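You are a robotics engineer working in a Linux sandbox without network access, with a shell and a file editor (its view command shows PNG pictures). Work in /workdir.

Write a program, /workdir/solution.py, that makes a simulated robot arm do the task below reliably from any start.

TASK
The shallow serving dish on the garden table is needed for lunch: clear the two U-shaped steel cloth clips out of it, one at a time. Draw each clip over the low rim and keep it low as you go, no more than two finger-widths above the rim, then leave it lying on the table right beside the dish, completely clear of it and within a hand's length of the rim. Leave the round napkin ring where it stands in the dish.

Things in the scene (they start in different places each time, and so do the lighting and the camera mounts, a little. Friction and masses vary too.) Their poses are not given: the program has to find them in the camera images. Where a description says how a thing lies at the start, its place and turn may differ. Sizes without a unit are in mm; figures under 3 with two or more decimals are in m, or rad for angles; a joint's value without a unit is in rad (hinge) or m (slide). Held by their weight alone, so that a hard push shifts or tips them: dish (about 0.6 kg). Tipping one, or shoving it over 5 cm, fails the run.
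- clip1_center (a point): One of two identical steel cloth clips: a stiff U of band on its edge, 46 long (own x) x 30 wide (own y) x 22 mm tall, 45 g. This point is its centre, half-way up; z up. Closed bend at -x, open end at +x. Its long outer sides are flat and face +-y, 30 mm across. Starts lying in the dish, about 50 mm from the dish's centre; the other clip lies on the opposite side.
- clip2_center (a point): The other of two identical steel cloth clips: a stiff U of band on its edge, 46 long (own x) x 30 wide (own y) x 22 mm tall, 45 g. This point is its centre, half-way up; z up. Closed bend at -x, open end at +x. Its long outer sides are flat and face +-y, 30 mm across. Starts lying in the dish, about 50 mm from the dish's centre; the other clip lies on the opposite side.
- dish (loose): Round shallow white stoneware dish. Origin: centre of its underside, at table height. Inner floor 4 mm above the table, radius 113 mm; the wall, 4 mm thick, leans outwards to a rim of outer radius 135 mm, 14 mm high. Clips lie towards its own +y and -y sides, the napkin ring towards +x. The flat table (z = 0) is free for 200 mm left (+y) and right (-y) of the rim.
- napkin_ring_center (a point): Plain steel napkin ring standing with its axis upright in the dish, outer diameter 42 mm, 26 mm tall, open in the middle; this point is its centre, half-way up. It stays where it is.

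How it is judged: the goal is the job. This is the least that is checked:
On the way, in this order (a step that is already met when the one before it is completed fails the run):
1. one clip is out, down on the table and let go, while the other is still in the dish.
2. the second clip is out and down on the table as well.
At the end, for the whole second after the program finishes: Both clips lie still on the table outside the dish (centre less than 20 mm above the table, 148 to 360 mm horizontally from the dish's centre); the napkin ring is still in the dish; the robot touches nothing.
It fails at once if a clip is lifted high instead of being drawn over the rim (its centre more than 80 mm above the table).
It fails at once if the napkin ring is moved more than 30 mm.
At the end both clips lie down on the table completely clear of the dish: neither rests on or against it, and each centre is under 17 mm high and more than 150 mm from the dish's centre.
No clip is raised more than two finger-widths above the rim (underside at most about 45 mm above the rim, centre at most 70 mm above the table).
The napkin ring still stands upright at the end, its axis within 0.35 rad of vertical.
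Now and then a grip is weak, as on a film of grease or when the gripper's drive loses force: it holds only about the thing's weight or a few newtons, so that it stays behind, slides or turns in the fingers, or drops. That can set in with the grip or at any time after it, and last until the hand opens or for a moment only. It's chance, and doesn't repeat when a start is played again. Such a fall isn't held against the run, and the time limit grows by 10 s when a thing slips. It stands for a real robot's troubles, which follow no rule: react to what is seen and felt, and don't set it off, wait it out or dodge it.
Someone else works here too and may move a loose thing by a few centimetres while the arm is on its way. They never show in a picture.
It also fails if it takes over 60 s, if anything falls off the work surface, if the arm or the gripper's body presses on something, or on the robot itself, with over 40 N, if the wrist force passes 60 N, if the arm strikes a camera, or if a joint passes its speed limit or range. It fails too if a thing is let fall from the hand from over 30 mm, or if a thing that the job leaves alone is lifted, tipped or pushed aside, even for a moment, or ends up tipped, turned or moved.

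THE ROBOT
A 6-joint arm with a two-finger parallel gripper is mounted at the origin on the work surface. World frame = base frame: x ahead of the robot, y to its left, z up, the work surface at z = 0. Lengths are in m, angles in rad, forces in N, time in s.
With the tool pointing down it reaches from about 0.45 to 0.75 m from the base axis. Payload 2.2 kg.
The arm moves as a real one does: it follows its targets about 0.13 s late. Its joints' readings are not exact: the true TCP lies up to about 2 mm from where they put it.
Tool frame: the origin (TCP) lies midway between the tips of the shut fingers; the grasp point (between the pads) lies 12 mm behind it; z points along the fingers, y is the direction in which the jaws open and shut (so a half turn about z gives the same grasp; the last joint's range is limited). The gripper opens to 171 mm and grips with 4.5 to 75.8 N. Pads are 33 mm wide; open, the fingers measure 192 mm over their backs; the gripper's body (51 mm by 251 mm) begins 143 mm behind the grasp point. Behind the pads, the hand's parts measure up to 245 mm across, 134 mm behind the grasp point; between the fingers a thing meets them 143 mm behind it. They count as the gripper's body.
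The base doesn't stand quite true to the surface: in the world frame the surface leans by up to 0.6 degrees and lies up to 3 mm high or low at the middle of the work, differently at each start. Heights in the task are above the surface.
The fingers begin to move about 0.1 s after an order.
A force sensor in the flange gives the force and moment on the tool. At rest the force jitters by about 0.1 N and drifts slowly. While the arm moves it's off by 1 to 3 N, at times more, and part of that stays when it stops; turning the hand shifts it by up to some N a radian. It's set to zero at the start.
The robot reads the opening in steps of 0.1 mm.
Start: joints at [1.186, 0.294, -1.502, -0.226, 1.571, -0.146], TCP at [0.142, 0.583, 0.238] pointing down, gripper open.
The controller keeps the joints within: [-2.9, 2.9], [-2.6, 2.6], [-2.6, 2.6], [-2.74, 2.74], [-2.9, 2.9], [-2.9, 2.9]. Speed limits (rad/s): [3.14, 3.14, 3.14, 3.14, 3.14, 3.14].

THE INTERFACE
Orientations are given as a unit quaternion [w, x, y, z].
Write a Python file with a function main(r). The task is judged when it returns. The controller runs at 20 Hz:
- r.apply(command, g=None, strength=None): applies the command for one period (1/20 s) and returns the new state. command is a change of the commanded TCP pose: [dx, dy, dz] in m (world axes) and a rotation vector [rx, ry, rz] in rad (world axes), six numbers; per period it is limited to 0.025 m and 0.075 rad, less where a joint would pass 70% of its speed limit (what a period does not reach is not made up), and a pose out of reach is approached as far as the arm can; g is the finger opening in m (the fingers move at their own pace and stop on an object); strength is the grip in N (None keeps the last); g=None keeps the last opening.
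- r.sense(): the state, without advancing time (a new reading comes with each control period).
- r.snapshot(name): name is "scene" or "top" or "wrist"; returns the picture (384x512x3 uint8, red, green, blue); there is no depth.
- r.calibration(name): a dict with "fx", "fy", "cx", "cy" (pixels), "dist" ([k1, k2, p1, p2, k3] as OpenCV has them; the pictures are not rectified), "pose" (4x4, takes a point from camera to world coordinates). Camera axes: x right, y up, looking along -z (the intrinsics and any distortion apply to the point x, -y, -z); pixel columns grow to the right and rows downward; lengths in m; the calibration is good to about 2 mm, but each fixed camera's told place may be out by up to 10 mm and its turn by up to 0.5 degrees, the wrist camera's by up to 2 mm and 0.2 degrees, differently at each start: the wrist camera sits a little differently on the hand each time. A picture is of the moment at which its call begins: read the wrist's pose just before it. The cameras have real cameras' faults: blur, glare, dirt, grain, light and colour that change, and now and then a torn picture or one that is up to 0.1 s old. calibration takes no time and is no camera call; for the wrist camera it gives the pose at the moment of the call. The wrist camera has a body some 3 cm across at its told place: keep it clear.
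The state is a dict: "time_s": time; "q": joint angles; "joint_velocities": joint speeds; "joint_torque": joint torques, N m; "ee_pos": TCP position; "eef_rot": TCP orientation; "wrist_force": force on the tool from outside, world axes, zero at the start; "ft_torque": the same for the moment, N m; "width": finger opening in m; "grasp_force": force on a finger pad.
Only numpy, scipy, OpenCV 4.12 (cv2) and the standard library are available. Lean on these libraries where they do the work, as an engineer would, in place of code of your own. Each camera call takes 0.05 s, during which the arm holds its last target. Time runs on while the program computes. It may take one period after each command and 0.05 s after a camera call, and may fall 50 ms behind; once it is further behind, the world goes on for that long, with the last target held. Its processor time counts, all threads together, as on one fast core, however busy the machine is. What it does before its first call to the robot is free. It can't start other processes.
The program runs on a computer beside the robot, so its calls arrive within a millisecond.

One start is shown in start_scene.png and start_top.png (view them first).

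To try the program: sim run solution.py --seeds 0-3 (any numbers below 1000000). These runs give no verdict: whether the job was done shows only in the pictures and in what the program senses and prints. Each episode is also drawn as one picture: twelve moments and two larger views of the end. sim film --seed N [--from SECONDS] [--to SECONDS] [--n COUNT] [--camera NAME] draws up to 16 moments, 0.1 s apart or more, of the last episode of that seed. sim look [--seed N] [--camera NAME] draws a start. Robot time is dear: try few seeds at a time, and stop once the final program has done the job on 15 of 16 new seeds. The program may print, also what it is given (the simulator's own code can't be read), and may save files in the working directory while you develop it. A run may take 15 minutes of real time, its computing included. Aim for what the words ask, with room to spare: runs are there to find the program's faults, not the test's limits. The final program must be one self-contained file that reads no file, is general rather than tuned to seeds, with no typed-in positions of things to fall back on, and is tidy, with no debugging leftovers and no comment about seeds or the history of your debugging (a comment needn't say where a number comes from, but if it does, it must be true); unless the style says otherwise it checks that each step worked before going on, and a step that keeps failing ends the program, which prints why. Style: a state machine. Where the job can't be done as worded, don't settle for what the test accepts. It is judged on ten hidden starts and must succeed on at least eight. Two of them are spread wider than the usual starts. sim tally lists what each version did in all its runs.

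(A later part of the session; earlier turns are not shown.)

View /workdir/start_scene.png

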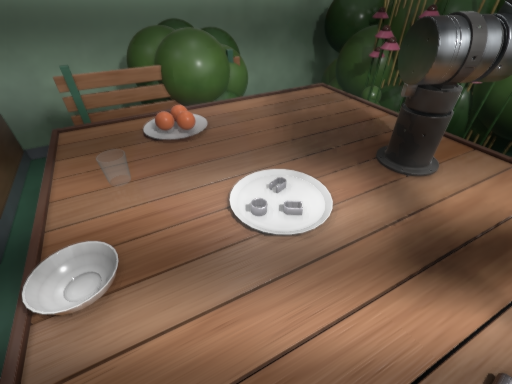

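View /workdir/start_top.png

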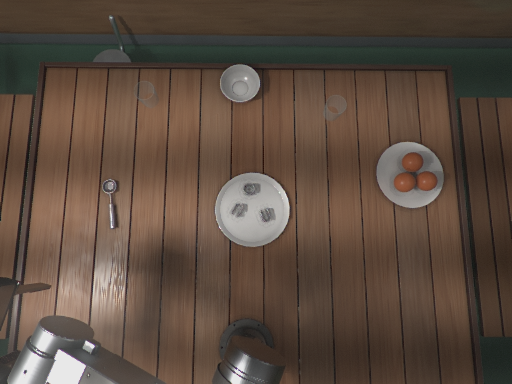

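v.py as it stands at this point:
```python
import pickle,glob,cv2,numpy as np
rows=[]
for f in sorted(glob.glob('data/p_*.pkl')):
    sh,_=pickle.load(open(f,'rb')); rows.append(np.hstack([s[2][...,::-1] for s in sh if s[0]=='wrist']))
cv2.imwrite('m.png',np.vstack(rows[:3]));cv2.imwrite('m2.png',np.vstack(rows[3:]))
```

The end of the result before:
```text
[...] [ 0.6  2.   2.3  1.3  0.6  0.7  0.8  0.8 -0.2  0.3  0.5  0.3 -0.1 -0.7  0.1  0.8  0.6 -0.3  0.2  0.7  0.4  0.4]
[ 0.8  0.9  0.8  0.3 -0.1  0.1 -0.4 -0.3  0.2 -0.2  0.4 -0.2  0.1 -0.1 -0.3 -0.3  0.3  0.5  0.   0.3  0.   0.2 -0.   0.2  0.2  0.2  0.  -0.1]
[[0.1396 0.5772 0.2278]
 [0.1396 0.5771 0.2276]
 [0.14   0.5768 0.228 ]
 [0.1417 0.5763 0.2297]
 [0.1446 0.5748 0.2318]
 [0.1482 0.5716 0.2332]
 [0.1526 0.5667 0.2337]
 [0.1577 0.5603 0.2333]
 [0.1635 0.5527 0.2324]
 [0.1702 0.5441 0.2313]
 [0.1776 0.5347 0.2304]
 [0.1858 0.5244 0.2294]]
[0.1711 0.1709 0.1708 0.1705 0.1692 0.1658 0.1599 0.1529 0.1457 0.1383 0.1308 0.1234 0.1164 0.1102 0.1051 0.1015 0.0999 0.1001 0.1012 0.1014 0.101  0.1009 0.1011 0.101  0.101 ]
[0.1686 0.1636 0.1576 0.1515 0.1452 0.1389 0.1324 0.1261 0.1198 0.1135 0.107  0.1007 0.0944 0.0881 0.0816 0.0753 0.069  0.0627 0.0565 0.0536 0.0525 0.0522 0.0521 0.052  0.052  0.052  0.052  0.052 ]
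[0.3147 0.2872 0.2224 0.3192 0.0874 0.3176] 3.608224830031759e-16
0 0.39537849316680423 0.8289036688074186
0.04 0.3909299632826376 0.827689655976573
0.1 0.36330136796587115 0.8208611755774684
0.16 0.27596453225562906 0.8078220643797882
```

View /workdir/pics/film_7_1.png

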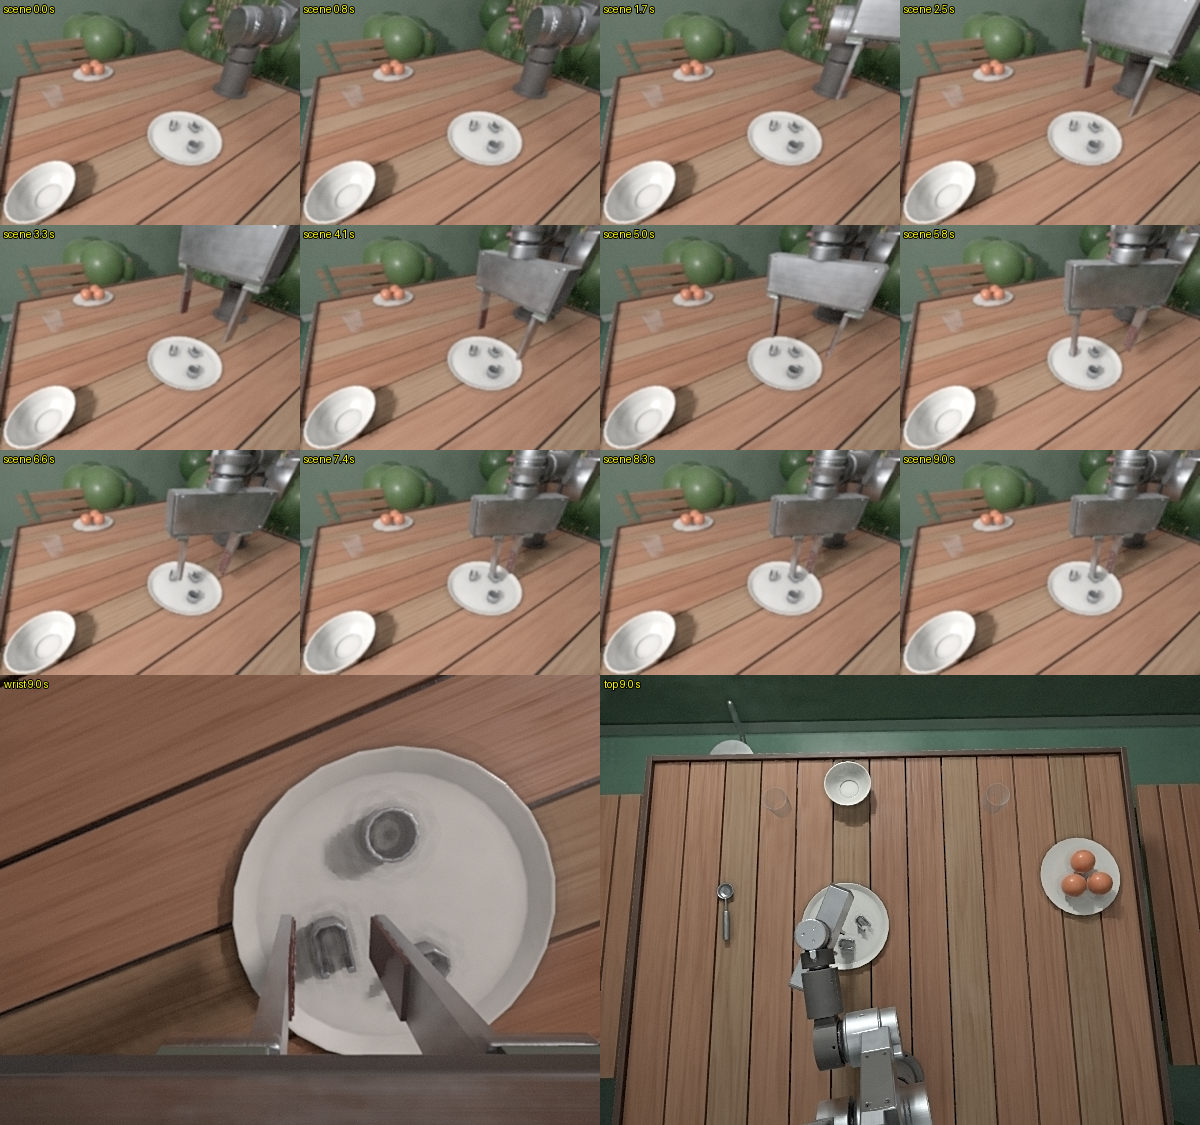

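```bash
cd /workdir; cat > part_vision.py <<'E'
"""Clear two steel cloth clips out of a shallow dish and lay them on the table beside it.

The top camera finds the dish. The wrist camera finds the clips and the napkin ring by fitting
drawn models (band, walls, shadow) to its pictures. Heights are found by touch. The job itself is
the state machine in Job. Lengths are in m, angles in rad, forces in N.
"""
from dataclasses import dataclass
from itertools import product

import cv2
import numpy as np
from scipy.optimize import least_squares
from scipy.spatial.transform import Rotation

cv2.setNumThreads(1)

# The things.
FLOOR_Z, FLOOR_R = 0.004, 0.113
RIM_Z, RIM_R = 0.014, 0.135
CLIP_LENGTH, CLIP_WIDTH, CLIP_HEIGHT = 0.046, 0.030, 0.022
CLIP_R = np.hypot(CLIP_LENGTH, CLIP_WIDTH) / 2
RING_R, RING_HEIGHT = 0.021, 0.026

# The hand.
FULLY_OPEN = 0.171
PAD_HALF, FINGER_THICKNESS = 0.0165, 0.0105


def unit(angle):
    return np.stack([np.cos(angle), np.sin(angle)], -1)


def turn(angle):
    return np.array([unit(angle), unit(angle + np.pi / 2)]).T


def distance(a, b):
    return np.linalg.norm(np.subtract(a, b), axis=-1)


def wrap(angle, period=2 * np.pi):
    return (angle + period / 2) % period - period / 2


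def ground(points, dish):
    """Height above the table of whatever is underfoot: dish floor, dish wall or table."""
    return np.interp(distance(points, dish), [FLOOR_R, RIM_R - 0.004, RIM_R + 0.002, RIM_R + 0.003],
                     [FLOOR_Z, RIM_Z, RIM_Z, 0.0])


# ---------------------------------------------------------------------------------------------
# Pictures
# ---------------------------------------------------------------------------------------------

def blur(image, sigma):
    return cv2.GaussianBlur(image, (0, 0), sigma, borderType=cv2.BORDER_REPLICATE)


def grid(centre, half, step):
    """World x, y of a square of pixels; columns run along x and rows along y."""
    ticks = np.arange(-round(half / step), round(half / step) + 1) * step
    return np.stack(np.meshgrid(centre[0] + ticks, centre[1] + ticks), -1)


class View:
    """A picture with its calibration. `hand` is the robot's state, for a wrist picture."""

    def __init__(self, picture, calibration, hand=None):
        self.picture = cv2.medianBlur(picture, 3).astype(np.float32)
        self.cal = calibration
        self.pose = np.asarray(calibration["pose"])
        self.eye = self.pose[:3, 3]
        self.free = np.ones(picture.shape[:2], np.float32)
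        if hand is not None:
            self._mask_hand(hand)

    def project(self, points):
        p = (points - self.eye) @ self.pose[:3, :3]
        x, y = p[..., 0] / -p[..., 2], p[..., 1] / p[..., 2]
        k1, k2, p1, p2, k3 = self.cal["dist"]
        r2 = np.minimum(x * x + y * y, 1.5)
        radial = 1 + r2 * (k1 + r2 * (k2 + r2 * k3))
        u = x * radial + 2 * p1 * x * y + p2 * (r2 + 2 * x * x)
        v = y * radial + 2 * p2 * x * y + p1 * (r2 + 2 * y * y)
        return np.stack([self.cal["fx"] * u + self.cal["cx"],
                         self.cal["fy"] * v + self.cal["cy"]], -1).astype(np.float32)

    def _mask_hand(self, hand):
        rot = Rotation.from_quat(hand["eef_rot"], scalar_first=True)
        inner = hand["width"] / 2 - 0.002
        parts = [[(x, side * (inner + y), z) for x in (-0.019, 0.019)
                  for z, thick in ((0.003, 0.012), (-0.15, 0.020)) for y in (0, thick)]
                 for side in (-1, 1)]
        parts.append(list(product((-0.03, 0.031), (-0.08, 0.06), (-0.144, -0.155))))
        for corners in parts:
            pixels = self.project(rot.apply(corners) + hand["ee_pos"]).astype(np.int32)
            cv2.fillConvexPoly(self.free, cv2.convexHull(pixels), 0)
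        self.free[pixels[:, 1].min():] = 0

    def sample(self, xy, z, image=None):
        """The picture at an array of world points of height z, and where they are in sight."""
        pixels = self.project(np.dstack([xy, np.full(xy.shape[:2], z)]))
        image = self.picture if image is None else image
        return (cv2.remap(image, pixels, None, cv2.INTER_LINEAR, borderMode=cv2.BORDER_REPLICATE),
                cv2.remap(self.free, pixels, None, cv2.INTER_LINEAR) > 0.99)

    def find_dish(self, near, reach, table_z):
        """Centre of the white circle of the dish's size within `reach` of `near`, or None."""
        white = np.log(self.picture[..., 2] + 10)
        z, step, pad = table_z + RIM_Z, 0.003, 50
        xy = grid(near, reach + pad * step, step)
        plan, seen = self.sample(xy, z, white)
        plan[~seen] = np.nan
        spokes = unit(np.linspace(0, 2 * np.pi, 48, endpoint=False))
        size = len(plan) - 2 * pad

        def shifted(offset):
            col, row = pad + np.round(offset / step).astype(int)
            return plan[row:row + size, col:col + size]

        votes = sum(np.nan_to_num(np.clip(shifted(s * (RIM_R - 0.006)) - shifted(s * (RIM_R + 0.006)),
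                                          -0.4, 0.4)) for s in spokes)
        centre = xy[pad:-pad, pad:-pad].reshape(-1, 2)[blur(votes, 1).argmax()]

        radii = RIM_R + np.arange(-0.014, 0.0141, 0.0005)
        profiles, seen = self.sample(centre + spokes[:, None] * radii[:, None], z, white)
        drop = profiles[:, :-8] - profiles[:, 8:]
        edge = (centre + spokes * radii[4 + drop.argmax(1), None])[seen.all(1) & (drop.max(1) > 0.1)]
        if len(edge) < 14:
            return None
        fit = least_squares(lambda p: np.r_[distance(edge, p[:2]) - p[2], 0.5 * (p[2] - RIM_R)],
                            [*centre, RIM_R], loss="soft_l1", f_scale=0.001)
        if np.sum(np.abs(fit.fun) < 0.003) < 14 or abs(fit.x[2] - RIM_R) > 0.007:
            return None
        return fit.x[:2]

    def balance(self, dish, table_z):
        """Make `self.tone`: a log grey picture in which wood is as light as the dish, so that
        steel and shadows are dark on an even ground wherever they lie."""
        xy = grid(dish, 0.22, 0.005)
        colours, seen = self.sample(xy, table_z)
        radius = distance(xy, dish)
        china = np.percentile(colours[seen & (radius < RIM_R - 0.01)], 65, axis=0)
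        wood = np.median(colours[seen & (radius > RIM_R + 0.02)], axis=0) / china
        red, green, blue = cv2.split(self.picture / china.astype(np.float32))
        gain = (1 - wood[:2].mean()) / max(wood[0] - wood[2], 0.1)
        warmth = np.maximum(blur(red - blue, 0.8) - 0.02, 0)
        self.tone = np.log((red + green) / 2 + gain * warmth + 0.1).astype(np.float32)


class Shape:
    """An upright band of steel, drawn in its own frame at 1 mm a pixel."""
    HALF = 40

    def __init__(self, line, closed, height, yaws, beads=()):
        self.height, self.yaws = height, yaws
        fine = 8
        band, inside = np.zeros((2, (2 * self.HALF + 1) * fine, (2 * self.HALF + 1) * fine), np.float32)

        def pixels(mm):
            return np.round((np.asarray(mm) + self.HALF + 0.5) * fine).astype(np.int32)

        cv2.polylines(band, [pixels(line)], closed, 1, 3 * fine)
        for bead in beads:
            cv2.circle(band, pixels(bead).tolist(), round(2.4 * fine), 1, -1)
        cv2.fillPoly(inside, [pixels(line)], 1)
        self.band, self.inside = (cv2.resize(m, None, fx=1 / fine, fy=1 / fine, interpolation=cv2.INTER_AREA)
                                  for m in (band, inside))
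        self.foot = np.minimum(3 * blur(self.band, 1.8), 1)

    def layers(self, pose, base_z, eye, sun, xy):
        """The parts of the thing at pose (x, y, yaw), as seen from `eye` on the pixels `xy` of the
        plane of its top. `sun` is the shadow's offset per unit of height."""
        to_own = turn(-pose[2]) * 1000
        step = xy[0, 1, 0] - xy[0, 0, 0]

        def section(sprite, height, offset=0):
            scale = (eye[2] - base_z - height) / (eye[2] - base_z - self.height)
            corner = eye[:2] + scale * (xy[0, 0] - eye[:2]) - pose[:2] - offset
            return cv2.warpAffine(sprite, np.c_[to_own * scale * step, to_own @ corner + self.HALF],
                                  xy.shape[:2], flags=cv2.INTER_LINEAR | cv2.WARP_INVERSE_MAP)

        top = section(self.band, self.height)
        steel = np.maximum.reduce([top] + [section(self.band, h * self.height) for h in (0, .25, .5, .75)])
        shadow = np.maximum.reduce([section(self.foot, 0, sun * h * self.height)
                                    for h in np.linspace(0, 0.95, 8)])
        inner_wall = (steel - top) * section(self.inside, self.height)
        floor, inside, foot = 1 - steel, section(self.inside, 0), section(self.foot, 0)
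        return [top, inner_wall, steel - top - inner_wall, floor * shadow,
                floor * inside, floor * foot * inside, floor * foot * (1 - inside)]


CLIP = Shape([(21.5, 13.5), (-13, 13.5), (-21.5, 5.5), (-21.5, -5.5), (-13, -13.5), (21.5, -13.5)], False,
             CLIP_HEIGHT, np.radians(np.arange(0, 360, 15)), beads=[(20.6, 12.4), (20.6, -12.4)])
RING = Shape(19.5 * unit(np.linspace(0, 2 * np.pi, 48)), True, RING_HEIGHT, [0.0])

# Usual log brightness of each of Shape.layers against the dish, and how much it varies.
LAYER_TONE = np.array([-0.4, -0.7, -0.6, -0.45, -0.2, -0.3, -0.1])
LAYER_SPREAD = np.array([2.0, 1.0, 1.0, 1.0, 0.7, 0.7, 0.7])


@dataclass
class Sighting:
    pose: np.ndarray    # x, y, yaw
    match: float        # share of the picture's local contrast that the model explains

    @property
    def xy(self):
        return self.pose[:2]


class Finder:
    """Fits a Shape to balanced wrist views."""
    STEP, HALF = 0.00125, 0.05

    def __init__(self, views, dish, table_z, sun):
        self.views, self.dish, self.table_z, self.sun = views, dish, table_z, sun

    def _detail(self, image, seen, step):
        """Take out the slow changes of light."""
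        sigma = 0.006 / step
        return (image - blur(image * seen, sigma) / (blur(seen, sigma) + 1e-3)) * seen

    def _patch(self, view, xy, z):
        tone, seen = view.sample(xy, z, view.tone)
        return tone, seen.astype(np.float32)

    def _base(self, xy):
        return self.table_z + ground(xy, self.dish)

    def propose(self, shape, near, reach, count, avoid):
        """The best few poses within `reach` of `near`, by template matching."""
        step, half = 0.002, 0.044
        base = self._base(near)
        top = base + shape.height
        xy, stamp = grid(near, reach + half, step), grid(near, half, step)
        margin = len(stamp) // 2
        places = xy[margin:-margin, margin:-margin]
        scores = np.zeros((len(shape.yaws),) + places.shape[:2], np.float32)
        for view in self.views:
            tone, seen = self._patch(view, xy, top)
            detail = self._detail(tone, seen, step)
            energy = np.sqrt(blur(detail ** 2, 0.02 / step)[margin:-margin, margin:-margin] + 0.003)
            for score, yaw in zip(scores, shape.yaws):
                layers = shape.layers(np.r_[near, yaw], base, view.eye, self.sun, stamp)
                model = blur(np.tensordot(LAYER_TONE, layers, 1).astype(np.float32), 0.7)
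                model -= blur(model, 0.006 / step)
                score += cv2.matchTemplate(detail, model / np.linalg.norm(model), cv2.TM_CCORR) / energy
        scores[:, distance(places, near) > reach] = -np.inf
        for other in avoid:
            scores[:, distance(places, other) < 0.028] = -np.inf
        poses = []
        while len(poses) < count and np.isfinite(scores.max()):
            k, row, col = np.unravel_index(scores.argmax(), scores.shape)
            poses.append(np.r_[places[row, col], shape.yaws[k]])
            alike = np.abs(wrap(np.subtract(shape.yaws, shape.yaws[k]))) < 0.6
            scores[alike[:, None, None] & (distance(places, places[row, col]) < 0.012)] = -np.inf
        return poses

    def _misfit(self, shape, centre):
        """A function of (pose, sun): what the model leaves unexplained around `centre`."""
        base, xy = self._base(centre), grid(centre, self.HALF, self.STEP)
        window = np.clip((self.HALF - distance(xy, centre)) / 0.02, 0, 1).astype(np.float32)
        patches = []
        for view in self.views:
            tone, seen = self._patch(view, xy, base + shape.height)
            weight = window * seen
            detail = (self._detail(tone, seen, self.STEP) * weight).ravel()
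            patches.append((view, weight, detail, np.sqrt(detail @ detail + 3.0) * np.sqrt(len(self.views))))
        prior = np.diag(0.5 / LAYER_SPREAD ** 2)

        def misfit(pose, sun):
            parts = []
            for view, weight, detail, norm in patches:
                layers = np.dstack(shape.layers(pose, base, view.eye, sun, xy))
                layers = blur(layers, 1.0) - cv2.boxFilter(cv2.boxFilter(layers, -1, (11, 11)), -1, (13, 13))
                basis = (layers * weight[..., None]).reshape(len(detail), -1)
                tones = np.linalg.solve(basis.T @ basis + prior, basis.T @ detail + prior @ LAYER_TONE)
                self.tones = tones
                parts += [(detail - basis @ tones) / norm, np.sqrt(prior) @ (tones - LAYER_TONE) / norm,
                          [np.sqrt(3.0) / norm]]
            return np.concatenate(parts)

        return misfit

    @staticmethod
    def _solve(residuals, start, scale):
        """Least squares in units of `scale`, which is also the finite-difference step."""
        fit = least_squares(lambda u: residuals(start + (u - 100) * scale), np.full(len(start), 100.0),
                            diff_step=0.01, method="lm", max_nfev=6 * (len(start) + 1), ftol=0.005)
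        return start + (fit.x - 100) * scale, 1 - 2 * fit.cost

    def refine(self, shape, pose):
        misfit = self._misfit(shape, pose[:2])
        return Sighting(*self._solve(lambda p: misfit(p, self.sun), pose, np.array([0.0005, 0.0005, 0.025])))

    def find(self, shape, near, reach, avoid=(), tries=3):
        """The best sighting within `reach` of `near`, away from the points in `avoid`."""
        sightings = [self.refine(shape, pose) for pose in self.propose(shape, near, reach, tries, avoid)]
        return max(sightings, key=lambda s: s.match, default=Sighting(np.r_[near, 0], 0))

    def find_ring_and_sun(self):
        """Find the ring in the dish, and from its shadow the light's direction."""
        best = (None, -np.inf)
        for pose in self.propose(RING, self.dish, FLOOR_R - 0.01, 3, ()):
            misfit = self._misfit(RING, pose[:2])
            sun = min(unit(np.linspace(0, 2 * np.pi, 10, endpoint=False)) * 0.9,
                      key=lambda s: np.sum(misfit(pose, s) ** 2))
            fit = self._solve(lambda p: misfit(np.r_[p[:2], 0], p[2:]), np.r_[pose[:2], sun],
                              np.array([0.0005, 0.0005, 0.04, 0.04]))
            best = max(best, fit, key=lambda f: f[1])
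        self.sun = best[0][2:]
        return Sighting(np.r_[best[0][:2], 0], best[1])
E
cat > t1.py <<'E'
import pickle,glob,time,sys
from part_vision import *
np.set_printoptions(precision=3,suppress=True,linewidth=200)
def draw(v,c,items,half=.125):
    xy=grid(c,half,.0005); im,seen=v.sample(xy,.026,v.tone); im=np.clip(np.exp(im)*200,0,255)*(.5+.5*seen)
    im=cv2.cvtColor(im.astype('u1'),cv2.COLOR_GRAY2BGR)
    px=lambda p:np.round((p-xy[0,0])/.0005).astype('i4')
    for k,s in items:
        if k=='r': cv2.circle(im,px(s.xy).tolist(),42,(255,0,0),1)
        else: cv2.polylines(im,[px(s.xy+np.array([(23,15),(-13,15),(-23,6),(-23,-6),(-13,-15),(23,-15)])*.001@turn(s.pose[2]).T)],False,(0,0,255),1)
        cv2.putText(im,'%.2f'%s.match,px(s.xy+[-.02,.04]).tolist(),0,.5,(0,120,0),2)
    return im
if __name__=='__main__':
  rows=[]
  for f in sorted(glob.glob('data/p_*.pkl')):
    sh,_=pickle.load(open(f,'rb')); t=time.time()
    d=View(sh[0][2],sh[0][1]).find_dish(np.array([.55,0]),.3,0); print(f,d,time.time()-t)
    row=[]
    for s in [s for s in sh if s[0]=='wrist']:
        t=time.time(); v=View(s[2],s[1],s[3]); dd=v.find_dish(d,.06,0); v.balance(dd,0); t1=time.time()
        F=Finder([v],dd,0,np.zeros(2)); ring=F.find_ring_and_sun(); t2=time.time()
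        a=F.find(CLIP,dd,.1,[ring.xy]); b=F.find(CLIP,dd,.1,[ring.xy,a.xy]); t3=time.time(); c=F.find(CLIP,dd,.1,[ring.xy,a.xy,b.xy])
        F.refine(CLIP,a.pose)
        a,b=sorted([a,b],key=lambda s:s.xy[1])
        print(dd,F.sun,ring.xy,'%.2f'%ring.match,a.pose,'%.2f'%a.match,b.pose,'%.2f'%b.match,'junk %.2f'%c.match,'t %.2f %.2f %.2f'%(t1-t,t2-t1,t3-t2),F.tones.round(2))
        row.append(draw(v,dd,[('r',ring),('c',a),('c',b)]))
    rows.append(np.hstack(row))
  cv2.imwrite('m.png',np.vstack(rows[:3]));cv2.imwrite('m2.png',np.vstack(rows[3:]))
E
OMP_NUM_THREADS=1 python3 t1.py
```

View /workdir/m.png

```text
data/p_0.454_0.152.pkl [0.452 0.151] 0.06348562240600586
[0.456 0.14 ] [-1.196 -0.157] [0.473 0.207] 0.59 [0.464 0.086 3.872] 0.56 [0.4   0.136 4.56 ] 0.55 junk 0.27 t 0.03 0.62 0.89 [-0.43 -0.37 -0.24 -0.38 -0.13 -0.62 -0.22]
[0.456 0.14 ] [-1.167 -0.142] [0.472 0.207] 0.60 [0.464 0.086 3.885] 0.55 [0.401 0.136 4.546] 0.55 junk 0.29 t 0.03 0.47 0.92 [-0.22 -0.5  -0.34 -0.38 -0.15 -0.49  0.29]
[0.456 0.137] [-1.19  -0.142] [0.473 0.204] 0.56 [0.473 0.084 5.238] 0.53 [0.394 0.133 3.871] 0.47 junk 0.20 t 0.02 0.63 0.72 [-0.63 -0.56 -0.25 -0.3  -0.23 -0.19 -0.23]
[0.455 0.137] [-1.139 -0.146] [0.472 0.204] 0.59 [0.385 0.105 6.052] 0.23 [0.399 0.132 4.565] 0.53 junk 0.19 t 0.02 0.44 0.46 [-0.45 -0.51 -0.25 -0.48 -0.18 -0.28 -0.11]
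data/p_0.470_0.076.pkl [0.467 0.075] 0.035887956619262695
[0.466 0.075] [-0.577 -0.734] [0.532 0.039] 0.57 [0.448 0.02  1.513] 0.71 [0.429 0.116 3.134] 0.55 junk 0.25 t 0.02 0.56 0.93 [-0.65 -0.37 -0.34 -0.44 -0.09 -0.32 -0.04]
[0.466 0.076] [-0.59  -0.753] [0.533 0.04 ] 0.59 [0.449 0.02  1.529] 0.68 [0.431 0.118 3.105] 0.55 junk 0.22 t 0.02 0.67 0.88 [-0.73 -0.47 -0.28 -0.53 -0.09 -0.28 -0.08]
[0.466 0.076] [-0.596 -0.808] [0.533 0.04 ] 0.50 [0.451 0.022 1.589] 0.66 [0.431 0.119 3.076] 0.57 junk 0.39 t 0.02 0.47 0.51 [-0.44 -0.49 -0.54 -0.57 -0.12 -0.35  0.27]
[0.465 0.077] [-0.503 -0.736] [0.532 0.041] 0.55 [0.42  0.02  1.422] 0.43 [0.428 0.116 3.063] 0.54 junk 0.57 t 0.02 0.52 0.89 [-0.46 -0.47 -0.24 -0.66 -0.31 -0.28  0.43]
data/p_0.510_-0.060.pkl [ 0.509 -0.06 ] 0.05137038230895996
[ 0.508 -0.056] [ 0.701 -0.864] [ 0.581 -0.052] 0.46 [ 0.502 -0.122  4.096] 0.47 [0.49  0.001 4.193] 0.53 junk 0.21 t 0.04 0.44 0.86 [-0.11 -0.38 -0.27 -0.25 -0.06 -0.26 -0.1 ]
[ 0.508 -0.056] [ 0.461 -0.63 ] [ 0.579 -0.048] 0.58 [ 0.503 -0.12   4.102] 0.37 [0.49  0.002 4.178] 0.57 junk 0.21 t 0.02 0.44 0.72 [-0.07 -0.46 -0.26 -0.21 -0.21 -0.44 -0.19]
[ 0.51  -0.056] [ 0.686 -1.18 ] [ 0.508 -0.124] 0.40 [ 0.583 -0.05   5.519] 0.33 [0.491 0.003 4.132] 0.71 junk 0.24 t 0.02 0.77 0.65 [-0.01 -0.49 -0.4  -0.42 -0.17 -0.53 -0.28]
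[ 0.509 -0.055] [ 0.509 -0.617] [ 0.579 -0.045] 0.51 [ 0.505 -0.118  4.079] 0.51 [ 0.514 -0.02   1.043] 0.31 junk 0.28 t 0.02 0.40 0.82 [ 0.06 -0.3  -0.6  -0.13 -0.12 -0.53 -0.34]
data/p_0.542_0.108.pkl [0.542 0.106] 0.0569303035736084
[0.545 0.107] [ 0.05  -1.128] [0.626 0.108] 0.58 [0.557 0.075 0.289] 0.69 [0.517 0.151 3.623] 0.61 junk 0.23 t 0.04 0.82 0.91 [-0.13 -0.43 -0.17 -0.45 -0.16 -0.36  0.23]
[0.545 0.107] [ 0.07  -1.103] [0.627 0.109] 0.56 [0.557 0.075 0.285] 0.69 [0.518 0.151 3.632] 0.59 junk 0.28 t 0.03 0.80 0.88 [-0.12 -0.41 -0.24 -0.49 -0.17 -0.53  0.29]
[0.547 0.106] [ 0.04  -1.045] [0.628 0.108] 0.54 [0.559 0.075 0.273] 0.69 [0.52  0.151 3.627] 0.61 junk 0.26 t 0.03 0.75 1.01 [-0.08 -0.44 -0.13 -0.39 -0.15 -0.43 -0.14]
[0.547 0.107] [0.176 0.711] [0.516 0.133] 0.40 [0.559 0.075 0.266] 0.54 [0.625 0.082 1.719] 0.24 junk 0.19 t 0.02 0.37 0.76 [ 0.15 -0.51  0.22  0.06 -0.43 -0.42 -0.69]
data/p_0.562_-0.016.pkl [ 0.56  -0.016] 0.03607988357543945
[ 0.556 -0.008] [ 0.068 -1.174] [ 0.617 -0.012] 0.61 [ 0.511 -0.043  0.795] 0.67 [0.573 0.047 0.325] 0.69 junk 0.26 t 0.02 0.51 0.79 [-0.14 -0.45 -0.34 -0.42 -0.21 -0.31 -0.3 ]
[ 0.557 -0.008] [ 0.053 -1.014] [ 0.617 -0.017] 0.47 [ 0.513 -0.043  0.828] 0.66 [0.573 0.047 0.335] 0.70 junk 0.28 t 0.02 0.46 0.65 [-0.16 -0.51 -0.36 -0.51 -0.26 -0.32 -0.46]
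[ 0.559 -0.009] [ 0.072 -1.112] [ 0.619 -0.011] 0.57 [ 0.514 -0.044  0.801] 0.69 [0.576 0.046 0.338] 0.75 junk 0.24 t 0.02 0.49 0.87 [-0.12 -0.56 -0.5  -0.5  -0.24 -0.43 -0.39]
[ 0.558 -0.008] [ 0.038 -0.986] [ 0.619 -0.012] 0.52 [ 0.514 -0.044  0.831] 0.62 [0.575 0.047 0.35 ] 0.72 junk 0.23 t 0.03 0.28 0.81 [ 0.28 -0.5  -0.36 -0.41 -0.33 -0.31 -0.5 ]
data/p_0.626_-0.004.pkl [ 0.624 -0.003] 0.034826040267944336
[ 0.61  -0.004] [ 0.008 -1.235] [ 0.668 -0.03 ] 0.53 [ 0.576 -0.055  0.371] 0.56 [0.64  0.057 3.389] 0.56 junk 0.28 t 0.02 0.38 0.66 [-0.18 -0.41 -0.22 -0.29 -0.06 -0.24  0.11]
[ 0.61  -0.004] [ 0.054 -0.968] [ 0.668 -0.037] 0.40 [ 0.576 -0.054  0.433] 0.39 [0.64  0.055 3.399] 0.56 junk 0.09 t 0.02 0.47 0.57 [-0.25 -0.44 -0.41 -0.3  -0.14 -0.24 -0.09]
[ 0.613 -0.003] [ 0.012 -1.017] [ 0.67  -0.029] 0.55 [ 0.578 -0.055  0.357] 0.64 [0.643 0.057 3.378] 0.65 junk 0.23 t 0.02 0.42 0.52 [-0.17 -0.5  -0.38 -0.33 -0.24 -0.43 -0.24]
[ 0.612 -0.002] [ 0.01  -0.959] [ 0.67  -0.028] 0.52 [ 0.578 -0.054  0.375] 0.56 [0.643 0.059 3.368] 0.66 junk 0.30 t 0.02 0.37 0.75 [-0.24 -0.34 -0.25 -0.18 -0.19 -0.35 -0.18]
```

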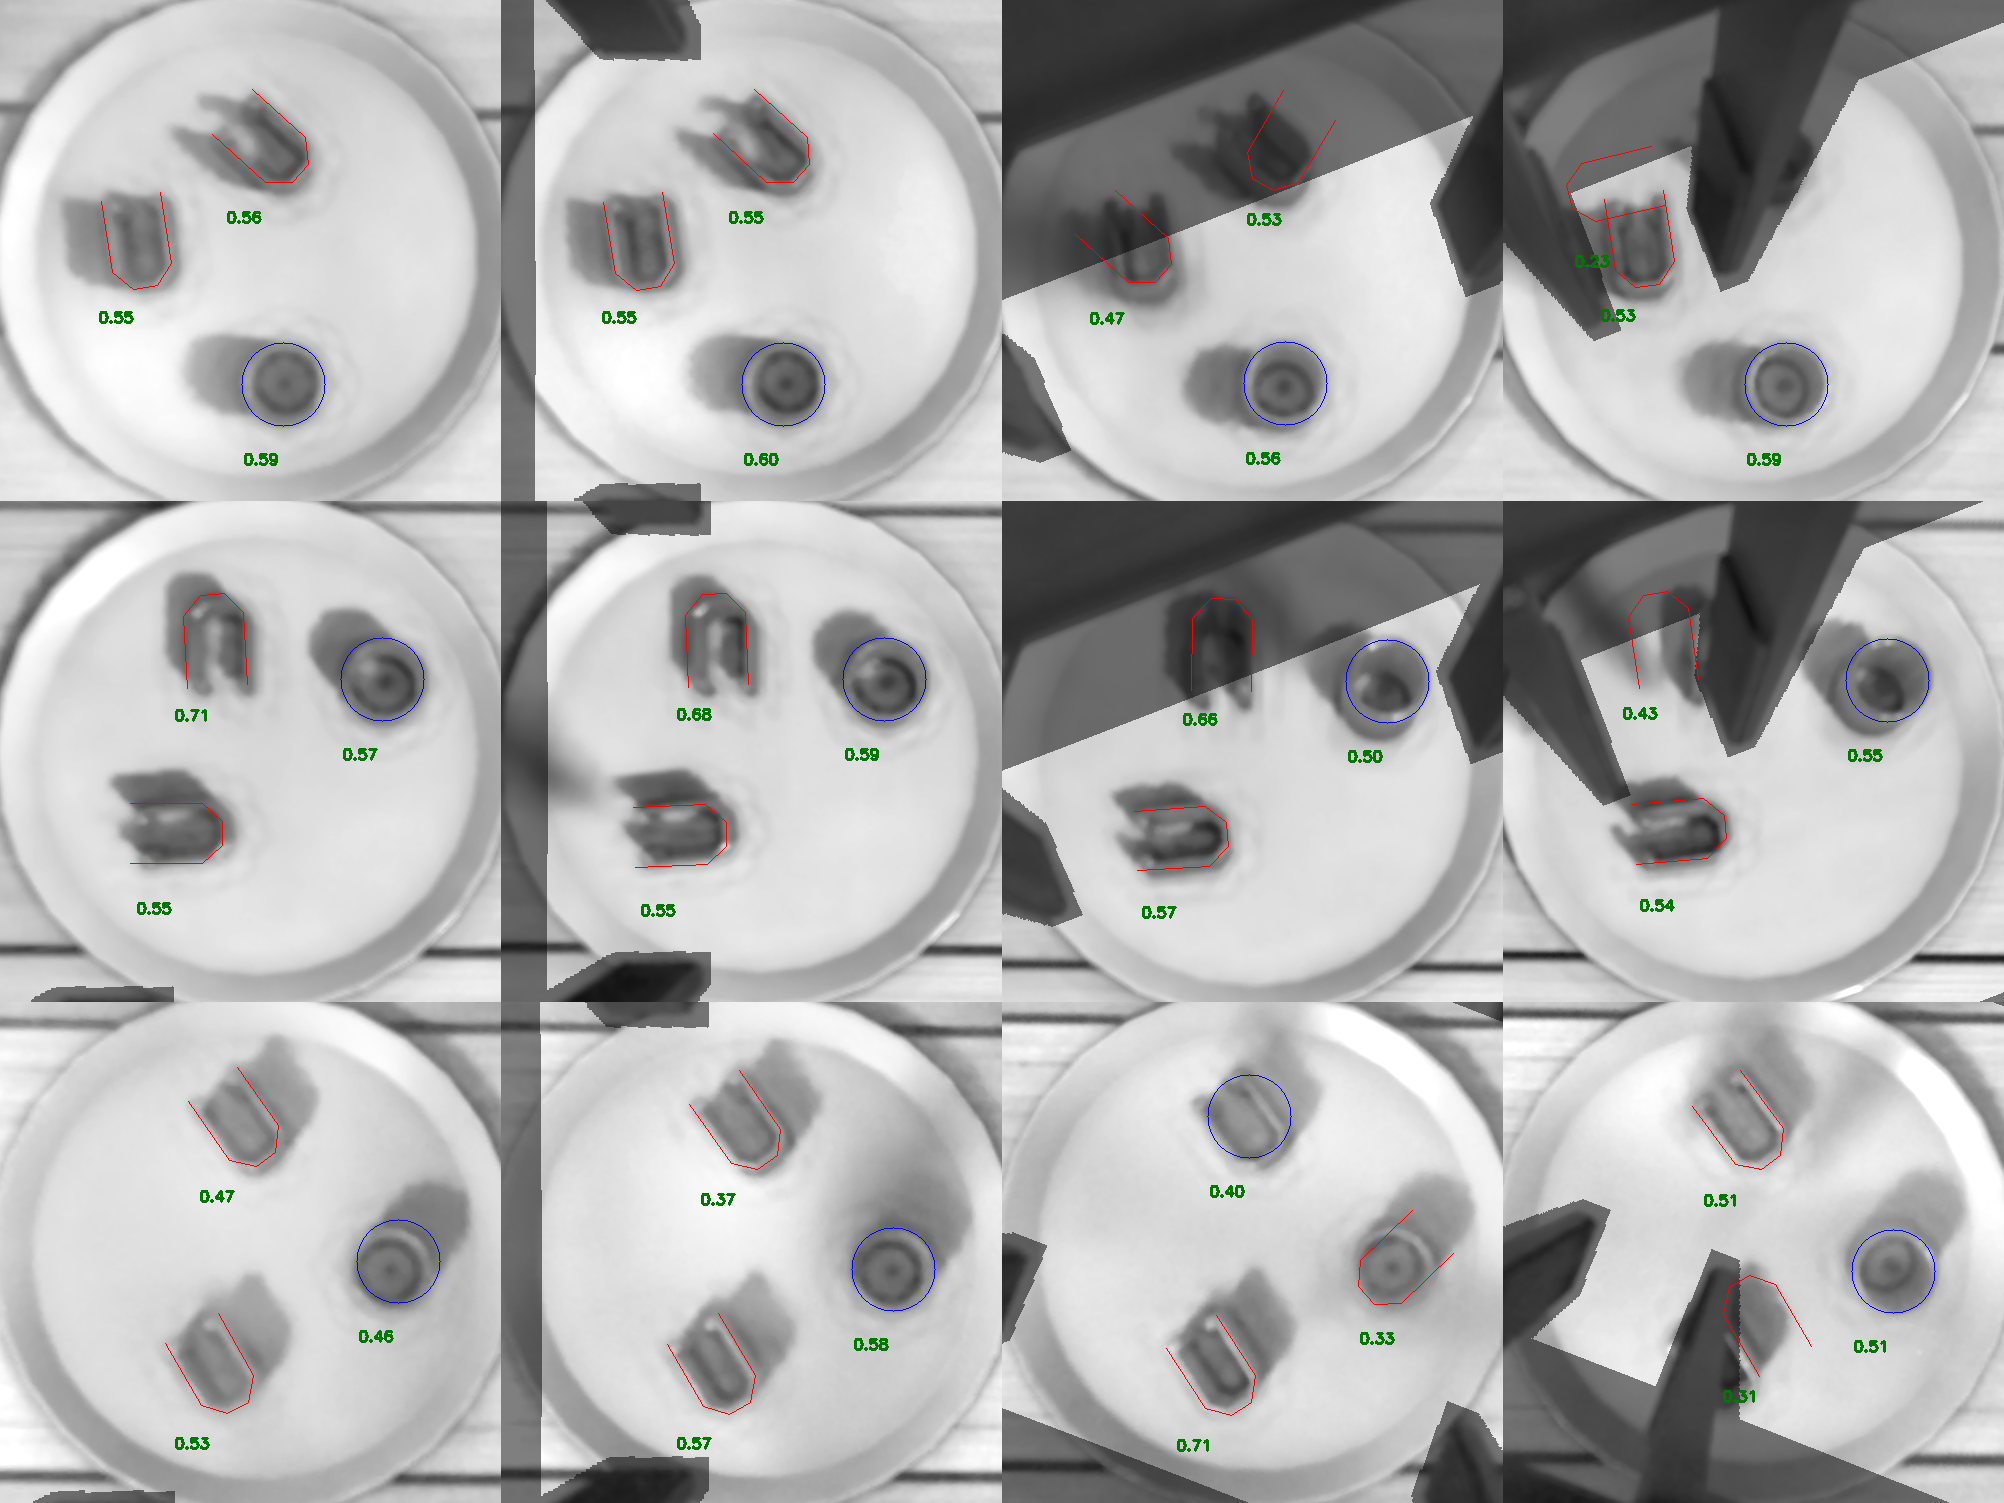

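```bash
cd /workdir; sed -i 's/cv2.medianBlur(picture, 3).astype/picture.astype/; s/(-0.03, 0.031), (-0.08, 0.06), (-0.144, -0.155)/(-0.026, 0.027), (-0.08, 0.06), (-0.153, -0.16)/' part_vision.py
cat > t2.py <<'E'
import pickle,glob,time,sys
from part_vision import *
np.set_printoptions(precision=3,suppress=True,linewidth=200)
rows=[];R=[];C=[];D=[]
for f in sorted(glob.glob('data/p_*.pkl')):
    sh,_=pickle.load(open(f,'rb'))
    d=View(sh[0][2],sh[0][1]).find_dish(np.array([.55,0]),.3,0)
    row=[]
    for s in [s for s in sh if s[0]=='wrist'][:2]:
        v=View(s[2],s[1],s[3]); dd=v.find_dish(d,.06,0); v.balance(dd,0)
        F=Finder([v],dd,0,np.zeros(2)); ring=F.find_ring_and_sun()
        a=F.find(CLIP,dd,.1,[ring.xy]); b=F.find(CLIP,dd,.1,[ring.xy,a.xy])
        D.append((v,dd,F.sun,ring,a,b))
        for S,o,acc in((RING,ring,R),(CLIP,a,C),(CLIP,b,C)):
            acc.append([v.sample(o.xy+grid([0,0],.04,.00025)@turn(o.pose[2]).T,z,v.tone)[0] for z in (.004,.004+S.height)])
            F._misfit(S,o.xy)(o.pose,F.sun); xy=grid(o.xy,.05,.001)
            m=blur(np.tensordot(F.tones,S.layers(o.pose,.004,v.eye,F.sun,xy),1),1.2)
            row+= [v.sample(xy,.004+S.height,v.tone)[0],m]
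    rows.append(np.hstack(row))
pickle.dump(D,open('D.pkl','wb'))
im=cv2.resize(np.vstack(rows),None,fx=1.6,fy=1.6); av=np.hstack([*np.mean(R,0),*np.mean(C,0)])
av=np.pad(av,((0,0),(0,im.shape[1]-av.shape[1])))
cv2.imwrite('m.png',np.clip(np.exp(np.vstack([im,av]))*220,0,255).astype('u1'))
print(np.mean(R,0)[:,160,160::4].round(2)); print(np.mean(C,0)[:,160::4,160].round(2))
E
OMP_NUM_THREADS=1 python3 t2.py
```

View /workdir/m.png

```text
[[-0.81 -0.82 -0.81 -0.78 -0.75 -0.72 -0.7  -0.69 -0.68 -0.69 -0.72 -0.74 -0.8  -0.86 -0.9  -0.89 -0.8  -0.66 -0.53 -0.43 -0.37 -0.34 -0.31 -0.26 -0.21 -0.16 -0.11 -0.08 -0.05 -0.03 -0.01  0.
   0.01  0.02  0.02  0.02  0.02  0.02  0.01  0.01  0.01]
 [-0.82 -0.82 -0.82 -0.79 -0.76 -0.73 -0.72 -0.73 -0.75 -0.79 -0.84 -0.87 -0.88 -0.84 -0.76 -0.68 -0.6  -0.52 -0.46 -0.39 -0.32 -0.24 -0.17 -0.13 -0.1  -0.07 -0.04 -0.02 -0.01  0.01  0.02  0.02
   0.02  0.01  0.01  0.01  0.01  0.01  0.01  0.01  0.01]]
[[-0.55 -0.55 -0.55 -0.54 -0.54 -0.54 -0.54 -0.55 -0.55 -0.54 -0.51 -0.47 -0.44 -0.41 -0.39 -0.37 -0.36 -0.35 -0.34 -0.31 -0.28 -0.25 -0.22 -0.19 -0.18 -0.17 -0.16 -0.16 -0.15 -0.14 -0.12 -0.1
  -0.09 -0.07 -0.05 -0.04 -0.02 -0.    0.01  0.03  0.04]
 [-0.51 -0.51 -0.51 -0.53 -0.55 -0.57 -0.59 -0.59 -0.58 -0.55 -0.52 -0.48 -0.42 -0.36 -0.33 -0.32 -0.32 -0.32 -0.32 -0.3  -0.27 -0.23 -0.2  -0.17 -0.15 -0.13 -0.12 -0.12 -0.11 -0.11 -0.1  -0.09
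  -0.07 -0.05 -0.03 -0.01  0.    0.01  0.03  0.04  0.05]]
```

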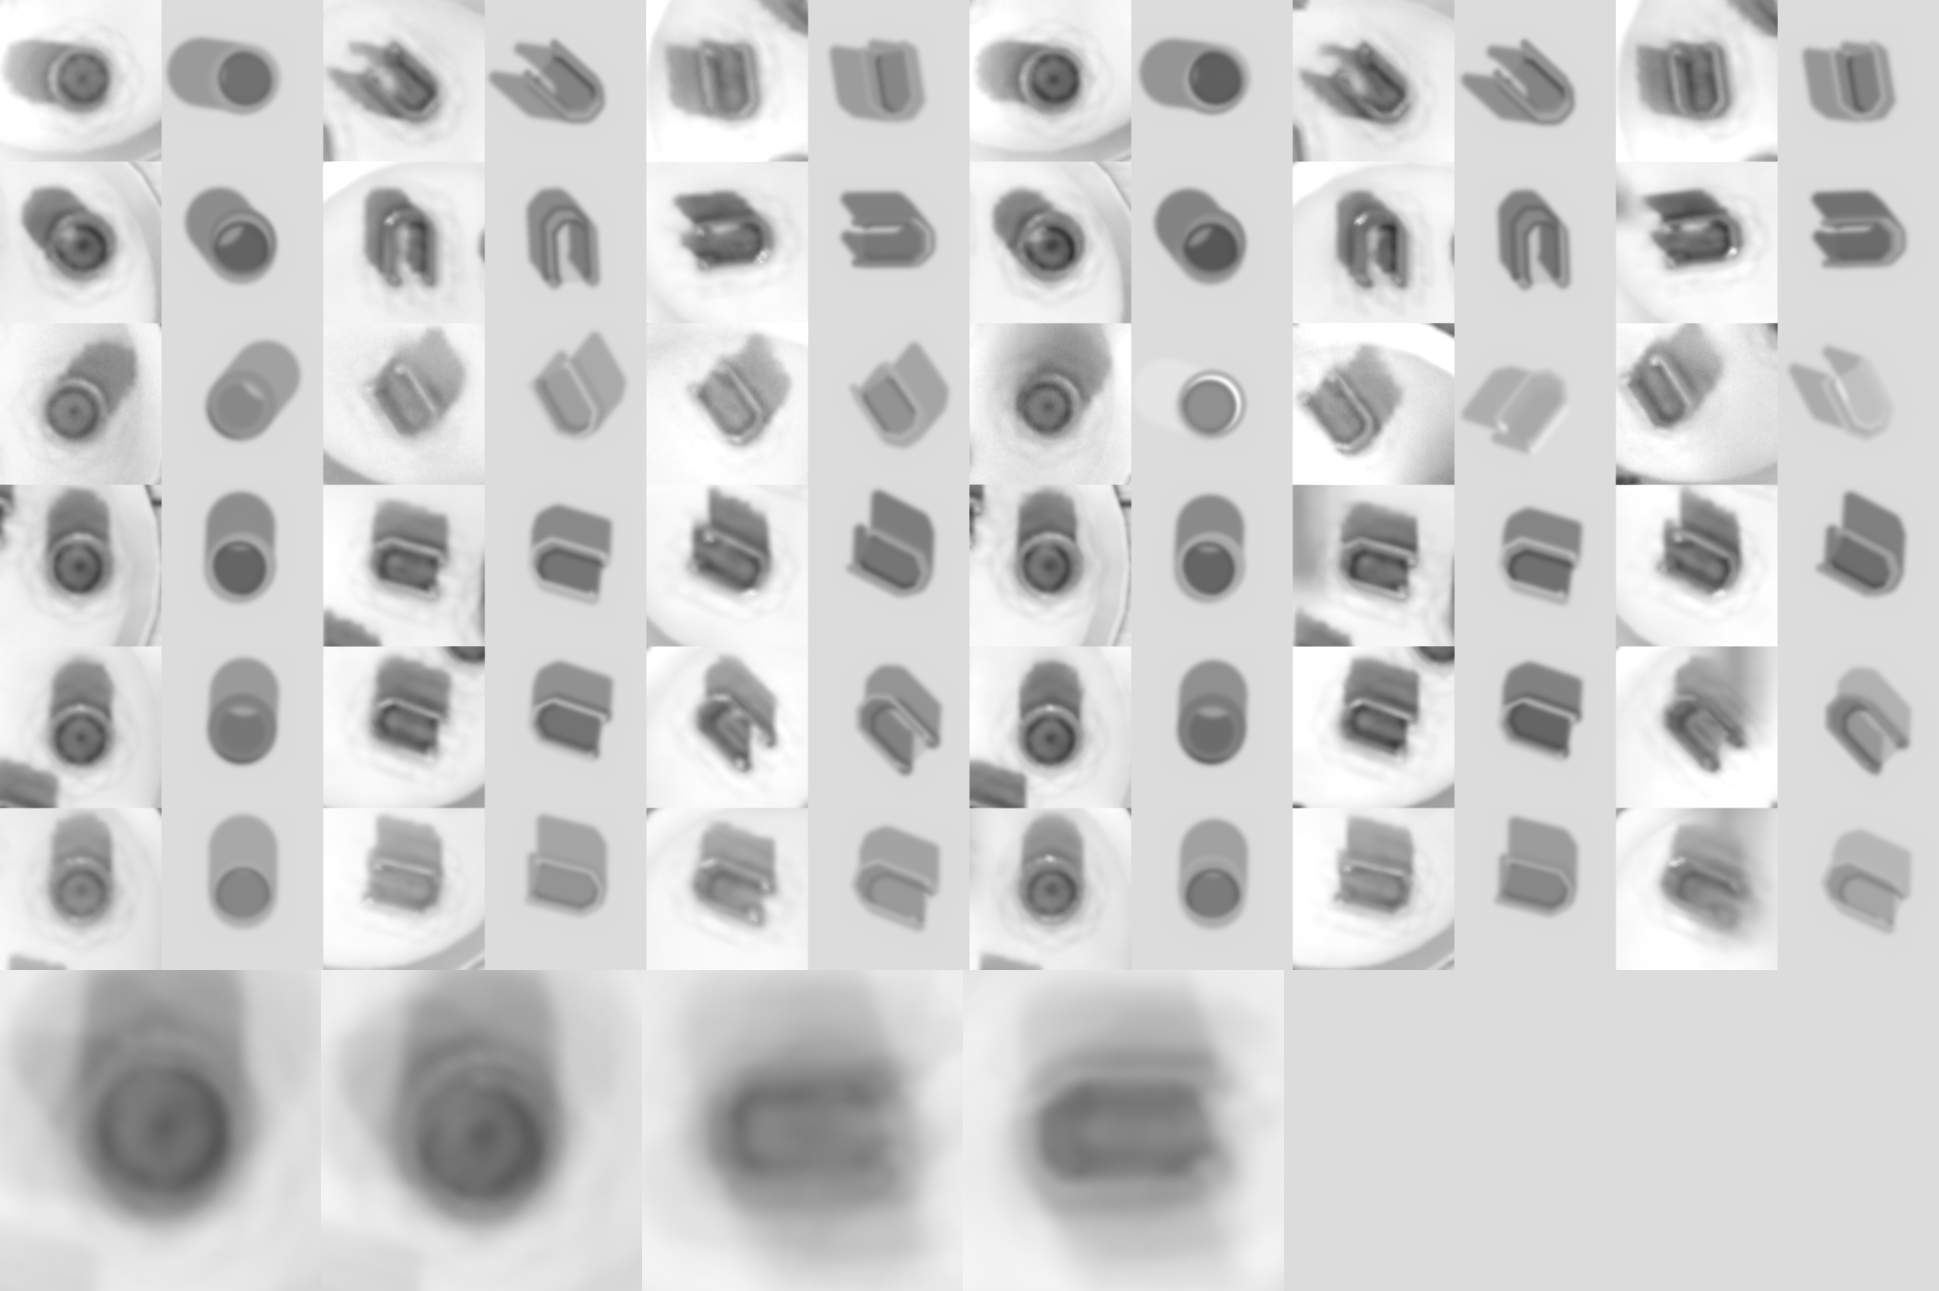

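```bash
cd /workdir; cat > t3.py <<'E'
import pickle
from part_vision import *
import part_vision as pv
from scipy.optimize import minimize
np.set_printoptions(precision=2,suppress=True,linewidth=200)
D=pickle.load(open('D.pkl','rb')); D.pop(5)
class S2(Shape):
    def __init__(s,line,closed,height,P,beads=()):
        s.height=height; s.P=P
        g=grid([0,0],40,1); line=np.array(line,float)
        if closed: d=np.abs(np.linalg.norm(g,axis=-1)-P['rr']); ins=np.linalg.norm(g,axis=-1)<P['rr']
        else:
            d=np.min([distance(g,a+np.clip((g-a)@(b-a)/((b-a)@(b-a)),0,1)[...,None]*(b-a)) for a,b in zip(line,line[1:])],0)
            for b in beads: d=np.minimum(d,np.maximum(distance(g,b)-P['bead'],0))
            m=np.zeros((81,81),'u1'); cv2.fillPoly(m,[np.round(line+40).astype('i4')],1); ins=m>0
        s.band=np.clip(P['th']/2+.5-d,0,1).astype('f4'); s.inside=ins.astype('f4')
        s.sh=np.clip(P['sh']/2+.5-d,0,1).astype('f4')
        s.foot=np.exp(-.5*((d-P['fo'])/P['fs'])**2).astype('f4')
    def layers(self, pose, base_z, eye, sun, xy):
        to_own = turn(-pose[2]) * 1000
        step = xy[0, 1, 0] - xy[0, 0, 0]
        def section(sprite, height, offset=0):
            scale = (eye[2] - base_z - height) / (eye[2] - base_z - self.height)
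            corner = eye[:2] + scale * (xy[0, 0] - eye[:2]) - pose[:2] - offset
            return cv2.warpAffine(sprite, np.c_[to_own * scale * step, to_own @ corner + self.HALF], xy.shape[:2], flags=cv2.INTER_LINEAR | cv2.WARP_INVERSE_MAP)
        top = section(self.band, self.height)
        steel = np.maximum.reduce([top] + [section(self.band, h * self.height) for h in (0, .25, .5, .75)])
        shadow = blur(np.maximum.reduce([section(self.sh, 0, sun * h * self.height) for h in np.linspace(0, 1, 12)]),self.P['sb'])
        inner_wall = (steel - top) * section(self.inside, self.height)
        floor, inside, foot = 1 - steel, section(self.inside, 0), section(self.foot, 0)
        return [top, inner_wall, steel - top - inner_wall, floor * shadow, floor * inside, floor * foot * inside, floor * foot * (1 - inside)]
def mk(P,k):
    if k==0: return S2([],True,.026,P)
    w,l=P['w'],P['l']
    return S2([(l,w),(-P['c1'],w),(-l,P['c2']),(-l,-P['c2']),(-P['c1'],-w),(l,-w)],False,.022,P,[(l-1,w-1),(l-1,1-w)])
base=dict(rr=19,th=3,sh=3,fo=3,fs=2,sb=1,w=13.5,l=21.5,c1=13,c2=5.5,bead=1)
for k,keys in((0,'rr th sh fo fs sb'),(1,'th sh fo fs sb w l c1 c2 bead')):
    P=dict(base); keys=keys.split(); items=[]
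    for v,dd,sun,ring,a,b in D:
        for o in ([ring] if k==0 else [a,b]): items.append([Finder([v],dd,0,sun),np.r_[o.pose,sun]])
    for it in range(3):
        S=mk(P,k)
        for I in items:
            m=I[0]._misfit(S,I[1][:2]); I[1],_=Finder._solve(lambda p:m(p[:3],p[3:]),I[1],np.array([.0005,.0005,.025,.04,.04]))
        def f(P):
            S=mk(P,k); return np.mean([1-np.sum(F._misfit(S,p[:2])(p[:3],p[3:])**2) for F,p in items])
        best=f(P)
        for key in keys:
            for sg in(.5,-.5):
                while P[key]+sg>.2 and (x:=f({**P,key:P[key]+sg}))>best+2e-4: best=x;P[key]+=sg
        print(best,{x:P[x] for x in keys})
    T=np.array([F.tones for F,p in items]); print(T.mean(0),T.std(0))
E
OMP_NUM_THREADS=1 python3 t3.py
```

```text
0.7355490270906248 {'rr': 19, 'th': 3, 'sh': 3, 'fo': 4.0, 'fs': 2, 'sb': 1.5}
0.7418552149632415 {'rr': 19, 'th': 2.5, 'sh': 3, 'fo': 4.0, 'fs': 2, 'sb': 1.5}
0.7435353327344697 {'rr': 19, 'th': 2.5, 'sh': 3, 'fo': 4.0, 'fs': 2, 'sb': 1.5}
[-0.34 -0.31 -0.31 -0.51 -0.13 -0.32 -0.13] [0.09 0.06 0.08 0.1  0.05 0.07 0.02]
0.6936312805189154 {'th': 3, 'sh': 3, 'fo': 3.5, 'fs': 2.5, 'sb': 1.5, 'w': 13.5, 'l': 21.5, 'c1': 13.5, 'c2': 5.5, 'bead': 1.5}
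0.7017838401309574 {'th': 2.5, 'sh': 2.5, 'fo': 3.5, 'fs': 3.0, 'sb': 1.5, 'w': 13.0, 'l': 21.5, 'c1': 14.5, 'c2': 5.5, 'bead': 1.5}
0.707595052003873 {'th': 2.5, 'sh': 2.5, 'fo': 3.0, 'fs': 3.0, 'sb': 1.5, 'w': 13.0, 'l': 21.5, 'c1': 14.5, 'c2': 5.5, 'bead': 1.5}
[-0.3  -0.54 -0.35 -0.58 -0.04 -0.26 -0.11] [0.15 0.1  0.11 0.17 0.04 0.09 0.06]
```

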